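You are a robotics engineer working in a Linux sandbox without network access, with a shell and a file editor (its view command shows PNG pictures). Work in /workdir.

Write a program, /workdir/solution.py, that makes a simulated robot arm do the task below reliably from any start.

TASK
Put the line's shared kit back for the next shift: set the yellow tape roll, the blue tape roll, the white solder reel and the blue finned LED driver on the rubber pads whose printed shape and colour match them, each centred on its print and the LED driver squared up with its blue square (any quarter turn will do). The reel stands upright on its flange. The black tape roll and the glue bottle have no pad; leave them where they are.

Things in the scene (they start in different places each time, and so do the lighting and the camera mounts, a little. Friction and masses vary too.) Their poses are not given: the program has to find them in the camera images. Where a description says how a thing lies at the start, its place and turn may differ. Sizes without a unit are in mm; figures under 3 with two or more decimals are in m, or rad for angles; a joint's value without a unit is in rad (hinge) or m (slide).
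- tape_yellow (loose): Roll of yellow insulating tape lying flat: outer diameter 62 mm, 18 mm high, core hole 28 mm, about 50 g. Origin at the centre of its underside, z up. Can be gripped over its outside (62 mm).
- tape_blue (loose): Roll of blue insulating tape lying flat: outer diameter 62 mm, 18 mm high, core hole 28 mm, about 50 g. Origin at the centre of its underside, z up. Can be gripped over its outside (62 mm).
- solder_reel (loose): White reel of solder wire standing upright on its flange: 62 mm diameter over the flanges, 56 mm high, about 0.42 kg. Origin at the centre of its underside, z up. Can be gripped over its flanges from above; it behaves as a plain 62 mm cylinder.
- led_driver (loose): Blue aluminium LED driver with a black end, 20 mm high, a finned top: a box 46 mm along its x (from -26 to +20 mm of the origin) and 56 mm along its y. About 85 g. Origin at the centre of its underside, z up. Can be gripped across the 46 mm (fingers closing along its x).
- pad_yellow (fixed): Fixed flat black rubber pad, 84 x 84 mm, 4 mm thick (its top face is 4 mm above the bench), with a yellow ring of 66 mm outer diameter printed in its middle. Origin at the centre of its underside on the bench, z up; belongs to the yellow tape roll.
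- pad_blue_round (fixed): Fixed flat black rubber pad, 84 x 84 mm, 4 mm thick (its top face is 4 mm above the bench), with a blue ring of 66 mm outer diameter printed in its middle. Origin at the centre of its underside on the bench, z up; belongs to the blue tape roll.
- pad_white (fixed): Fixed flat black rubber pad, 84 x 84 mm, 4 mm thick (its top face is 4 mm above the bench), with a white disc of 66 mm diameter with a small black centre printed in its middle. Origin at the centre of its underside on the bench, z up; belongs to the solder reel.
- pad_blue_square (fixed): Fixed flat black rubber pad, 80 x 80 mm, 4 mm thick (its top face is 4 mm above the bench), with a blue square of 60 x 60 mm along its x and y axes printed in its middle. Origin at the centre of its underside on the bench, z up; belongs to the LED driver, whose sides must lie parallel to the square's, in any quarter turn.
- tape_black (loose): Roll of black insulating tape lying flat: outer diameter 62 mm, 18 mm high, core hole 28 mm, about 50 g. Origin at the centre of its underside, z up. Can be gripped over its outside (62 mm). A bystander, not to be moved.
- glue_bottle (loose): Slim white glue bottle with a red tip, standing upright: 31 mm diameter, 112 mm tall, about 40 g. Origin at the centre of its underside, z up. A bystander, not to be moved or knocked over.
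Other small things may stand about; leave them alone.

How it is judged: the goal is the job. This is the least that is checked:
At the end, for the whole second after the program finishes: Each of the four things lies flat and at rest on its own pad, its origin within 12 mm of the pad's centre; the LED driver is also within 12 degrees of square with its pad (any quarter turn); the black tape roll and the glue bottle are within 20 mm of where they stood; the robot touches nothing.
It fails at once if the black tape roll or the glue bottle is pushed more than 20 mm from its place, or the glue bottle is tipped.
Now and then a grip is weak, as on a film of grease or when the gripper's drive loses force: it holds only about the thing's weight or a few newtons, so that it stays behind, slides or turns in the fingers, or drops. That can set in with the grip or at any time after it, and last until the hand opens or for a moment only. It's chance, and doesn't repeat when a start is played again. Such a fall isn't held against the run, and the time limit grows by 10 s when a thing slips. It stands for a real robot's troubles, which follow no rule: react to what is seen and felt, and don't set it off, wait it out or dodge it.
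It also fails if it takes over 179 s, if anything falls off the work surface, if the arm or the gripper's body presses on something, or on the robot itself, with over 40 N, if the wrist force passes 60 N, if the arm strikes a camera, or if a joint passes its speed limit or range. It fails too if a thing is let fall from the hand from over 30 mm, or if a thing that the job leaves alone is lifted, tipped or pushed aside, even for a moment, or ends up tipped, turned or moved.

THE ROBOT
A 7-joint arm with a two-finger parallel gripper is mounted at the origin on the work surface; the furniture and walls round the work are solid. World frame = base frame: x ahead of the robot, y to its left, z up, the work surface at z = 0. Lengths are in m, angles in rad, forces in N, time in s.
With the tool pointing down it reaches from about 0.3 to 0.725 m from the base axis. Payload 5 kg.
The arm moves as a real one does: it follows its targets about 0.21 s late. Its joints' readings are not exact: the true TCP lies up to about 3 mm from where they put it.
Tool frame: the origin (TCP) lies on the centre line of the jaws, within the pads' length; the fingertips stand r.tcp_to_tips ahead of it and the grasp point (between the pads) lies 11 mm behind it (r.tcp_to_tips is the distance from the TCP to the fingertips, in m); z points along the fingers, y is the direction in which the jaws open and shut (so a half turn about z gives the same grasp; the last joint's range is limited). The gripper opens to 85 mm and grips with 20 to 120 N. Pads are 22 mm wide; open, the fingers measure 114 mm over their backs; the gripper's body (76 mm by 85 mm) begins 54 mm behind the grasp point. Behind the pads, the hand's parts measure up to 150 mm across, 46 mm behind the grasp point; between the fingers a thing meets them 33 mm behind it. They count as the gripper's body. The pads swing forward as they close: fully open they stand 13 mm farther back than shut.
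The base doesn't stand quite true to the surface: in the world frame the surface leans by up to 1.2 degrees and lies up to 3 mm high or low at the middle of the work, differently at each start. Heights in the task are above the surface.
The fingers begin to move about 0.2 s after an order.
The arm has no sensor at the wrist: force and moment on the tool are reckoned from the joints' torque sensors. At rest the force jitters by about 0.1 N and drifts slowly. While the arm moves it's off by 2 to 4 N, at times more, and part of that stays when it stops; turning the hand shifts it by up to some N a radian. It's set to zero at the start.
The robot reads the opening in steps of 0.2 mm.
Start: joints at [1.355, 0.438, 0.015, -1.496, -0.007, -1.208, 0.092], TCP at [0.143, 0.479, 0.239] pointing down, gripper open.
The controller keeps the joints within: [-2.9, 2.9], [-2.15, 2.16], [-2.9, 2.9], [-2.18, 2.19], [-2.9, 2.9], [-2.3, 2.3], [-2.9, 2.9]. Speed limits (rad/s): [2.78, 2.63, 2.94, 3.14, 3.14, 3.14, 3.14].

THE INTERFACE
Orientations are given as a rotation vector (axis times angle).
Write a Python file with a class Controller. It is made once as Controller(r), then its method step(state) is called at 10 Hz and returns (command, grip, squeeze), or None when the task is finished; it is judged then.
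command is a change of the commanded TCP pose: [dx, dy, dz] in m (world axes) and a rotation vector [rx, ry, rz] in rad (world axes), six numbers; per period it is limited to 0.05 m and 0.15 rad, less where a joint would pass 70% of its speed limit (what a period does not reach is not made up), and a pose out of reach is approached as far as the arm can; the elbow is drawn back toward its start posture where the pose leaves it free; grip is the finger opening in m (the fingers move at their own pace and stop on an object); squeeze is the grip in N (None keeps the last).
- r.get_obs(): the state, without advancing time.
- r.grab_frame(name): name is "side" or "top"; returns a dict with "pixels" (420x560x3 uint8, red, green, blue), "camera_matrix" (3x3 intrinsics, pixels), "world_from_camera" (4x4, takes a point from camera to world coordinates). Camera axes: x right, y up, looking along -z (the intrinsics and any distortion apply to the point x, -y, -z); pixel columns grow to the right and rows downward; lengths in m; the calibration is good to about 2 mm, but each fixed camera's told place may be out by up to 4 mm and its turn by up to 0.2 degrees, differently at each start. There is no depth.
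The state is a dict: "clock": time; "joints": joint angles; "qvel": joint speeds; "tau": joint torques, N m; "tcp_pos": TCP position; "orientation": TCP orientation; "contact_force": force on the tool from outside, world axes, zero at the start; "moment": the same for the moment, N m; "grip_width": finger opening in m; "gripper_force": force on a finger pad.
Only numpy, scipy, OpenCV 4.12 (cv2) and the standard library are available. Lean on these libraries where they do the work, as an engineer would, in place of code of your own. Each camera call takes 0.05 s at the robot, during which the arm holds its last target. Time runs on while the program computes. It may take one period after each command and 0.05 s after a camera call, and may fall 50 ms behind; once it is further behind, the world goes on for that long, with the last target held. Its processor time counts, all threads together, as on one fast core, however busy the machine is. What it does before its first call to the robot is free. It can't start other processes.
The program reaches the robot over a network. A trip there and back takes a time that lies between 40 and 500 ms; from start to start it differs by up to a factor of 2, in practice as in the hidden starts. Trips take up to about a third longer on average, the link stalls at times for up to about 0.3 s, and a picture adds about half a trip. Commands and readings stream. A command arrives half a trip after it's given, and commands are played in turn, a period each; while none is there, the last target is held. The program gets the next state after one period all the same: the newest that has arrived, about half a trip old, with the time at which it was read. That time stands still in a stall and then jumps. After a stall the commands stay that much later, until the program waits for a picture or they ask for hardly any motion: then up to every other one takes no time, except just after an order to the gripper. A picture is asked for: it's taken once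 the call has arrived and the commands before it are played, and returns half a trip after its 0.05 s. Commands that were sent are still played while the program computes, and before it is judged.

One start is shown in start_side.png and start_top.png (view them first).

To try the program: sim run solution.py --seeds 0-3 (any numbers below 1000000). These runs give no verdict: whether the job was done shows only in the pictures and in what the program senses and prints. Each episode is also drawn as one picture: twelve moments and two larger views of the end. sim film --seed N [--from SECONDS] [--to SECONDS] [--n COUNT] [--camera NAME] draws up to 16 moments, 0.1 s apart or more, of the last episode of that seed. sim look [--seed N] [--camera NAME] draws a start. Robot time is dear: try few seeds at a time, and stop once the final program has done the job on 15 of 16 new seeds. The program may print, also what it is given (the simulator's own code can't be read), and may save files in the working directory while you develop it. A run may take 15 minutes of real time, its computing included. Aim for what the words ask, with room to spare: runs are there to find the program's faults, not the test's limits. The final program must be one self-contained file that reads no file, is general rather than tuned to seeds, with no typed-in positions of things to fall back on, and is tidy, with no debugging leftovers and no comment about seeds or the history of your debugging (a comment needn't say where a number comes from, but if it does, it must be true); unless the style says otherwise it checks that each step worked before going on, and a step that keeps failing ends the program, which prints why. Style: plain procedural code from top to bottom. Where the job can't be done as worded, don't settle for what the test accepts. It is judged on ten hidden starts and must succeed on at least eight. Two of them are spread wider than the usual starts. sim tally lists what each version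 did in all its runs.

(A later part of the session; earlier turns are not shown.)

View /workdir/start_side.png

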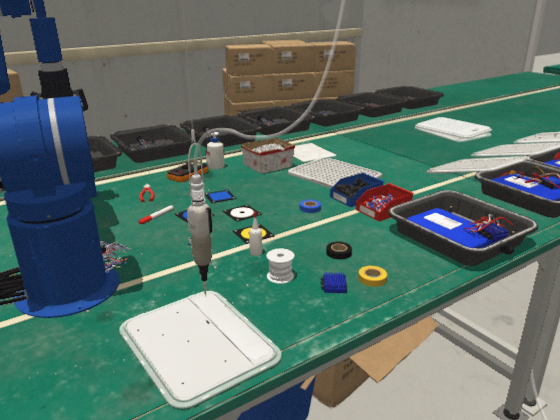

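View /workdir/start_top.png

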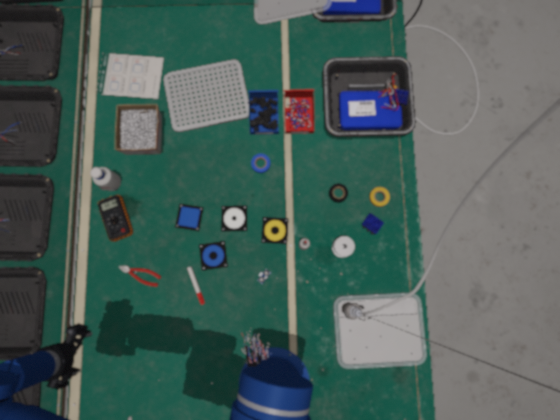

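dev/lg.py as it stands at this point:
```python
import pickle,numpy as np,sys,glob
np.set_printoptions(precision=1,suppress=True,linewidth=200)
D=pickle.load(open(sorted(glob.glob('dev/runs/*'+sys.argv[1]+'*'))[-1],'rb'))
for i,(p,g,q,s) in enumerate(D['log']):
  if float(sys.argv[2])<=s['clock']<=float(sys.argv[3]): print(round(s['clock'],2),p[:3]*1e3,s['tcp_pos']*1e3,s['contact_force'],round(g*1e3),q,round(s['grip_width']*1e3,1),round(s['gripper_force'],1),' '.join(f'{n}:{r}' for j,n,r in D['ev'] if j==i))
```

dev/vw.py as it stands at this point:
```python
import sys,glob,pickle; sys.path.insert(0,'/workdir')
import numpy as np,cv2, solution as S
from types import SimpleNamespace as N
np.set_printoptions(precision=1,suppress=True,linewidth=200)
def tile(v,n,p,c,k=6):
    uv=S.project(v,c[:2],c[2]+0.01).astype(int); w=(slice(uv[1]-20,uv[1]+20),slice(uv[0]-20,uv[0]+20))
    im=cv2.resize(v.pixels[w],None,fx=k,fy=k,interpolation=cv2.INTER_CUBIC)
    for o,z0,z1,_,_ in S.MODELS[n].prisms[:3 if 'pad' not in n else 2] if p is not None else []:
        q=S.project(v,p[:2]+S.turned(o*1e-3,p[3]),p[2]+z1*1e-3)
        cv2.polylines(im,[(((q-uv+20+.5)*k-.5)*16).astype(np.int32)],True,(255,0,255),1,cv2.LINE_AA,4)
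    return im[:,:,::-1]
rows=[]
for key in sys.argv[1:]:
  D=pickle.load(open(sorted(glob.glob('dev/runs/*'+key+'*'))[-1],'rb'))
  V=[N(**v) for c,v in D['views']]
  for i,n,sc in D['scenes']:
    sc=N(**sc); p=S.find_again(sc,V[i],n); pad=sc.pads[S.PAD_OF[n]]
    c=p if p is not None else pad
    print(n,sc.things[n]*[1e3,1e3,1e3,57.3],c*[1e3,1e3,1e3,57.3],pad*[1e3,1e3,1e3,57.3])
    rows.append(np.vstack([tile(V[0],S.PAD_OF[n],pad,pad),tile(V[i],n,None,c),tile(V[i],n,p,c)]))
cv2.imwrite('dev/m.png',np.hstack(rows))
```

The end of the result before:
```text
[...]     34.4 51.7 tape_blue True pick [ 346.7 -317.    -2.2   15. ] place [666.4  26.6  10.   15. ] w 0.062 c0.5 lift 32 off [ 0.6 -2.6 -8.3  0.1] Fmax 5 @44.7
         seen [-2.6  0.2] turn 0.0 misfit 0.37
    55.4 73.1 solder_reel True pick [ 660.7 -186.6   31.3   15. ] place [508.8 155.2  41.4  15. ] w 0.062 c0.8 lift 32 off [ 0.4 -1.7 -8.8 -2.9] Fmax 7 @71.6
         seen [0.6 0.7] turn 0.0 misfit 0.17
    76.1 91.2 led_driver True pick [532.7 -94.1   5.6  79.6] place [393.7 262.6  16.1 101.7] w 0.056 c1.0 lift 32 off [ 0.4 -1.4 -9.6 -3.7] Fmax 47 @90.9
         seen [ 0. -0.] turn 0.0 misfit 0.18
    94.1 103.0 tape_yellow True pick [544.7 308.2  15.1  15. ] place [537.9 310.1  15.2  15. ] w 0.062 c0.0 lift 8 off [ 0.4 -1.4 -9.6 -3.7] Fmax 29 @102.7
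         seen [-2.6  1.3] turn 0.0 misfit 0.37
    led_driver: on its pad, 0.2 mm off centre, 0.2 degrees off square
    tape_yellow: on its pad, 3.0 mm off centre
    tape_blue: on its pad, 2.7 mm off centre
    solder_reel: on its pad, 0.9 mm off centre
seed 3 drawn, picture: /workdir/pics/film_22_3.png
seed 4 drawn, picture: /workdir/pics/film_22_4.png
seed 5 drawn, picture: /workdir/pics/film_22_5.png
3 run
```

```bash
cd /workdir; python3 dev/lg.py 15831328 36.3 38.3; echo; python3 dev/lg.py 15831328 45.6 47.4; echo;  python3 dev/lg.py 15971330 89.9 91.3; echo;  python3 dev/lg.py 15971330 80.3 82.5; echo; python3 dev/lg.py 15971330 11.5 13.2; python3 dev/vw.py 44876918 15831328
```

View /workdir/dev/m.png

```text
36.3 [ 390.9 -194.8   15.8] [ 391.  -195.1   19.4] [-0.5 -1.7 -1.5] 85 20 85.0 0.0 
36.4 [ 390.9 -194.8   15.8] [ 391.6 -195.1   18.4] [-0.4 -0.8 -0.9] 85 20 85.0 0.0 
36.5 [ 390.9 -194.8   15.8] [ 391.9 -194.8   18. ] [-0.2 -0.8 -1.1] 85 20 85.0 0.0 
36.6 [ 390.9 -194.8   13.3] [ 391.9 -194.3   17.4] [ 0.7 -1.6 -1.5] 85 20 85.0 0.0 settle:True follow:in
36.7 [ 390.9 -194.8    8. ] [ 391.6 -193.9   16.8] [ 0.3 -1.1 -1.2] 85 20 85.0 0.0 
36.8 [ 390.9 -194.8    2.6] [ 391.4 -193.9   16.4] [ 0.1 -1.9 -1.1] 85 20 85.0 0.0 
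36.9 [ 390.9 -194.8    0.2] [ 391.4 -194.3   16.3] [-0.3 -2.1 -0.9] 85 20 85.0 0.0 
37.0 [ 390.9 -194.8    0.2] [ 391.7 -194.6   15. ] [ 0.9 -2.1 -1.5] 85 20 85.0 0.0 follow:True settle:in
37.1 [ 390.9 -194.8    0.2] [ 391.6 -194.6   11.3] [ 1.8 -1.5 -1.4] 85 20 85.0 0.0 
37.2 [ 390.9 -194.8    0.2] [ 391.  -194.3    6.3] [-0.3 -0.7 -1.3] 85 20 85.0 0.0 
37.3 [ 390.9 -194.8    0.2] [ 390.3 -194.1    2.4] [ 0.8 -1.5 -0.8] 85 20 85.0 0.0 
37.4 [ 390.9 -194.8    0.5] [ 390.3 -194.2    0.8] [ 0.4 -1.8 -1.1] 74 20 85.0 0.0 settle:True
37.5 [ 390.9 -194.8    0.8] [ 390.7 -194.4    0.7] [ 1.3 -1.3 -1. ] 67 20 85.0 0.0 
37.6 [ 390.9 -194.8    1.1] [ 390.8 -194.5    0.5] [ 1.3 -1.6 -1.3] 66 20 85.0 0.0 
37.7 [ 390.9 -194.8    1.4] [ 390.8 -194.4    0.4] [ 0.9 -2.  -1.8] 65 20 85.0 0.0 
37.8 [ 390.9 -194.8    1.7] [ 390.6 -194.3    0.3] [ 0.3 -1.7 -1.7] 64 20 81.5 0.0 
37.9 [ 390.9 -194.8    2. ] [ 390.5 -194.3    0.2] [-0.  -1.3 -1.8] 63 20 70.6 0.0 
38.0 [ 390.9 -194.8    2.3] [ 390.4 -194.4    0.1] [-0.5 -1.4 -1.7] 62 20 66.2 0.0 
38.1 [ 390.9 -194.8    2.6] [ 390.2 -194.4    0. ] [-0.3 -1.4 -1.4] 61 20 65.2 0.0 
38.2 [ 390.9 -194.8    2.9] [ 390.1 -194.3   -0. ] [-0.5 -2.3 -1.5] 60 20 64.0 0.0 
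38.3 [ 390.9 -194.8    3.2] [ 390.6 -194.5    0.6] [ 0.5 -2.7 -1.3] 59 20 63.0 0.0 

45.6 [391.9 179.5  18.6] [392.4 180.1  20.3] [-0.9 -0.8 -3. ] 0 20 60.7 21.8 
45.7 [391.9 179.5  18.4] [392.3 180.   20.1] [-0.3 -0.4 -2.6] 0 20 60.7 21.8 
45.8 [391.9 179.5  18. ] [392.  179.9  19.5] [-0.2 -0.8 -2.3] 0 20 60.7 21.8 
45.9 [391.9 179.5  17.3] [391.9 179.7  19.1] [ 0.4 -0.7 -1.8] 0 20 60.7 21.8 creep_down:False follow:in
46.0 [391.9 179.5  15.6] [391.9 179.8  19. ] [ 0.1 -1.3 -2.1] 0 20 60.7 21.8 
46.1 [391.9 179.5  13.2] [391.9 179.8  18.9] [-0.3 -1.6 -2.4] 0 20 60.7 21.8 
46.2 [391.9 179.5  10.7] [392.1 179.9  18.8] [-0.2 -1.7 -2.4] 0 20 60.7 21.8 
46.3 [391.9 179.5   8.3] [392.3 180.   18.4] [ 0.1 -1.4 -2.1] 0 20 60.7 21.8 
46.4 [391.9 179.5   6.6] [392.2 180.   17. ] [ 1.1 -1.3 -1.6] 0 20 60.7 21.8 
46.5 [391.9 179.5   5.9] [392.  179.9  14.9] [ 0.7 -2.4 -2.1] 0 20 60.7 21.8 
46.59 [391.9 179.5   5.9] [392.  179.8  12.8] [ 0.7 -1.3 -2.2] 0 20 60.7 21.8 follow:True settle:in
46.7 [391.9 179.5   5.9] [391.9 179.7  10.2] [ 0.3 -2.4 -0.6] 0 20 60.7 21.8 
46.8 [391.9 179.5   5.9] [391.9 179.7   8.5] [-5.   0.8 49.3] 85 20 60.7 26.1 settle:False carry_and_set_down:True open_jaws:in
46.9 [391.9 179.5   5.9] [392.1 179.7   8. ] [-7.  -1.9 35.3] 85 20 60.7 25.8 
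47.0 [391.9 179.5   5.9] [392.1 179.8   7.8] [-9.3  0.1 41.3] 85 20 60.7 26.4 
47.1 [391.9 179.5   5.9] [392.2 179.7   7.6] [-6.8  1.5 39.6] 85 20 60.7 26.6 
47.2 [391.9 179.5   5.9] [392.6 179.9   7.4] [ 0.4 -2.2 -2. ] 85 20 64.2 0.0 
47.3 [391.9 179.5   5.9] [392.1 180.    6.5] [-0.4 -2.9 -1.7] 85 20 77.9 0.0 
47.4 [391.9 179.5  10.2] [391.7 179.9   6.1] [-1.  -2.4 -2. ] 85 20 85.0 0.0 open_jaws:None travel:in follow:in

89.93 [393.7 262.6  23.9] [393.8 262.9  29.9] [ 0.2 -1.  -0.5] 0 20 57.8 20.5 
90.03 [393.7 262.6  21.1] [393.8 262.9  29.6] [ 0.7 -0.9 -0.3] 0 20 57.8 20.5 
90.13 [393.7 262.6  18.6] [393.9 262.9  29.2] [ 0.9 -1.4  0.2] 0 20 57.8 20.5 
90.22 [393.7 262.6  16.8] [394.  263.1  28.4] [-0.5 -0.8 -0.7] 0 20 57.8 20.5 
90.33 [393.7 262.6  16.1] [394.3 263.3  26.5] [-0.4 -0.2  0.6] 0 20 57.8 20.5 
90.42 [393.7 262.6  16.1] [394.5 263.4  24.4] [ 0.2  0.2 -0.4] 0 20 57.8 20.5 follow:True settle:in
90.53 [393.7 262.6  16.1] [394.8 263.5  22. ] [ 0.4 -1.2 12.6] 0 20 57.6 17.4 
90.63 [393.7 262.6  16.1] [395.5 263.3  20. ] [ 0.3 -4.1 15.6] 84 20 56.1 18.3 settle:False carry_and_set_down:True open_jaws:in
90.73 [393.7 262.6  16.1] [395.7 263.   18.8] [-0.2 -3.7 36.4] 84 20 56.1 21.6 
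90.83 [393.7 262.6  16.1] [395.7 263.   18.5] [-3.1 -1.8 47. ] 84 20 56.1 24.9 
90.93 [393.7 262.6  16.1] [395.7 262.9  18.5] [-4.3 -2.4 46.9] 84 20 56.1 24.7 
91.03 [393.7 262.6  16.1] [395.7 263.   18.5] [-3.1 -3.2 45.5] 84 20 56.1 24.6 
91.13 [393.7 262.6  16.1] [395.5 263.5  17.5] [-1.2 -0.9  0.3] 84 20 70.1 0.0 
91.23 [393.7 262.6  20.3] [395.  263.4  16.7] [-0.8 -1.5 -0.3] 84 20 83.0 0.0 open_jaws:None travel:in follow:in

80.33 [532.7 -94.1  19.5] [533.6 -93.7  46.5] [ 1.1 -0.3  2. ] 84 20 84.0 0.0 
80.43 [532.7 -94.1  19.5] [532.8 -93.5  32.7] [ 0.7 -1.   0.3] 84 20 84.0 0.0 
80.53 [532.7 -94.1  19.5] [532.2 -93.8  24.6] [ 1.1 -1.3 -0.4] 84 20 84.0 0.0 
80.63 [532.7 -94.1  19.5] [532.6 -94.1  21.9] [ 1.  -2.1 -1.1] 84 20 84.0 0.0 
80.72 [532.7 -94.1  19.5] [533.3 -94.3  21.6] [ 0.1 -2.7 -0.2] 84 20 84.0 0.0 
80.83 [532.7 -94.1  19.5] [533.6 -94.4  21.5] [ 0.5 -2.1 -0.1] 84 20 84.0 0.0 
80.93 [532.7 -94.1  19.5] [533.6 -94.5  21.4] [ 0.2 -2.4  0.2] 84 20 84.0 0.0 
81.03 [532.7 -94.1  17.1] [533.3 -94.5  20.9] [ 1.1 -1.3  0.2] 84 20 84.0 0.0 settle:True follow:in
81.13 [532.7 -94.1  11.8] [532.9 -94.4  20.2] [-0.1 -1.3  0.8] 84 20 84.0 0.0 
81.22 [532.7 -94.1   6.5] [532.7 -94.4  19.9] [-0.2 -1.   1.3] 84 20 84.0 0.0 
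81.33 [532.7 -94.1   4.1] [532.9 -94.5  19.9] [ 0.1 -0.1  2. ] 84 20 84.0 0.0 
81.43 [532.7 -94.1   4.1] [533.3 -94.5  18.6] [-0.4 -1.2  1.8] 84 20 84.0 0.0 follow:True settle:in
81.53 [532.7 -94.1   4.1] [533.3 -94.5  15.2] [ 0.4  0.  -0.6] 84 20 84.0 0.0 
81.63 [532.7 -94.1   4.1] [532.7 -94.5  10.3] [0.1 0.4 1.6] 84 20 84.0 0.0 
81.73 [532.7 -94.1   4.1] [532.  -94.4   6.3] [ 0.1 -1.3 -0.8] 84 20 84.0 0.0 
81.83 [532.7 -94.1   4.4] [532.  -94.4   4.8] [0.8 0.1 1.4] 68 20 84.0 0.0 settle:True
81.93 [532.7 -94.1   4.7] [532.5 -94.3   4.6] [ 0.  -0.2  1. ] 61 20 84.0 0.0 
82.03 [532.7 -94.1   5. ] [532.8 -93.9   4.6] [-0.6 -1.1  0.7] 60 20 84.0 0.0 
82.13 [532.7 -94.1   5.3] [532.8 -93.6   4.6] [-0.3 -1.8  1. ] 59 20 84.0 0.0 
82.23 [532.7 -94.1   5.6] [532.9 -93.7   4.6] [-0.3 -2.   0.9] 58 20 80.5 0.0 
82.33 [532.7 -94.1   5.9] [532.9 -93.6   4.6] [-0.2 -2.1  1. ] 57 20 67.0 0.0 
82.43 [532.7 -94.1   6.2] [532.8 -93.6   4.6] [-0.  -2.1  1.2] 56 20 60.1 0.0 

11.53 [666.7  22.7   9.4] [667.2  23.   11.1] [ 4.  -1.1 -0. ] 0 20 0.0 0.0 
11.62 [666.7  22.7   9.3] [667.2  23.   11. ] [ 4.1 -0.8  0.2] 0 20 0.0 0.0 
11.72 [666.7  22.7   9.2] [667.2  23.   10.9] [ 3.7 -0.8  0.4] 0 20 0.0 0.0 
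11.82 [666.7  22.7   9.1] [667.2  23.   10.8] [ 3.1 -1.   0.3] 0 20 0.0 0.0 
11.93 [666.7  22.7   9.1] [667.2  23.   10.8] [ 3.3 -1.   0.1] 0 20 0.0 0.0 
12.02 [666.7  22.7   9. ] [667.2  23.   10.7] [ 3.3 -0.9  0.4] 0 20 0.0 0.0 
12.12 [666.7  22.7   8.9] [667.2  23.   10.6] [ 3.3 -1.1  1. ] 0 20 0.0 0.4 
12.22 [666.7  22.7   8.9] [667.3  23.   10.6] [ 2.9 -0.7  2.6] 0 20 0.0 1.3 
12.32 [666.7  22.7   8.9] [667.2  23.   10.6] [ 2.  -0.8  4.7] 0 20 0.0 2.3 
12.42 [666.7  22.7  10.9] [667.2  23.   10.5] [ 1.6 -0.5  6.9] 0 20 0.0 3.4 creep_down:True
12.53 [666.7  22.7  15.1] [667.3  23.   10.5] [ 0.7 -0.4  8.8] 0 20 0.0 4.5 follow:in
12.62 [666.7  22.7  26.7] [667.3  23.   10.5] [ 0.  -0.4 11. ] 0 20 0.0 5.4 
12.72 [666.7  22.7  43.8] [667.3  23.   10.5] [-0.6 -0.3 12.8] 0 20 0.0 6.3 
12.82 [666.7  22.7  64.6] [667.3  23.   10.5] [-1.8 -0.5 14.2] 0 20 0.0 6.9 
12.93 [666.7  22.7  87.2] [667.3  23.   10.5] [-2.8 -1.1 16.1] 0 20 0.0 7.9 
13.02 [666.7  22.7 109.8] [667.3  23.1  11.4] [ 3.7 -1.5 -0.6] 0 20 0.0 0.0 
13.12 [666.7  22.7 130.6] [663.5  22.6  18.5] [ 2.8 -2.7 -2.1] 0 20 0.0 0.0 
solder_reel [573.3 268.4   0.4   0. ] [576.  268.9   4.4   0. ] [573.3 268.4   0.4  -1.4]
tape_yellow [518.    1.7   1.6   0. ] [516.4   1.5   5.6   0. ] [518.    1.7   1.6  75.5]
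tape_blue [499.  144.    1.4   0. ] [499.3 142.5   5.4   0. ] [499.  144.    1.4  78.4]
led_driver [668.3 118.9  -0.   -4.5] [668.5 115.8   4.   -6. ] [668.3 118.9  -0.   -4.5]
solder_reel [537.5 344.4  -2.7   0. ] [540.4 340.9   1.3   0. ] [537.5 344.4  -2.7   2.2]
tape_blue [393.4 176.7  -5.6   0. ] [392.6 174.3  -1.5   0. ] [393.4 176.7  -5.6  78.9]
tape_yellow [508.5  46.   -3.5   0. ] [507.4  45.2   0.5   0. ] [508.5  46.   -3.5   3.1]
led_driver [531.4 200.9  -2.9  15.8] [533.3 200.2   1.1  14.7] [531.4 200.9  -2.9  15.8]
solder_reel [537.5 344.4  -2.7   0. ] [536.2 345.5   1.3   0. ] [537.5 344.4  -2.7   2.2]
```

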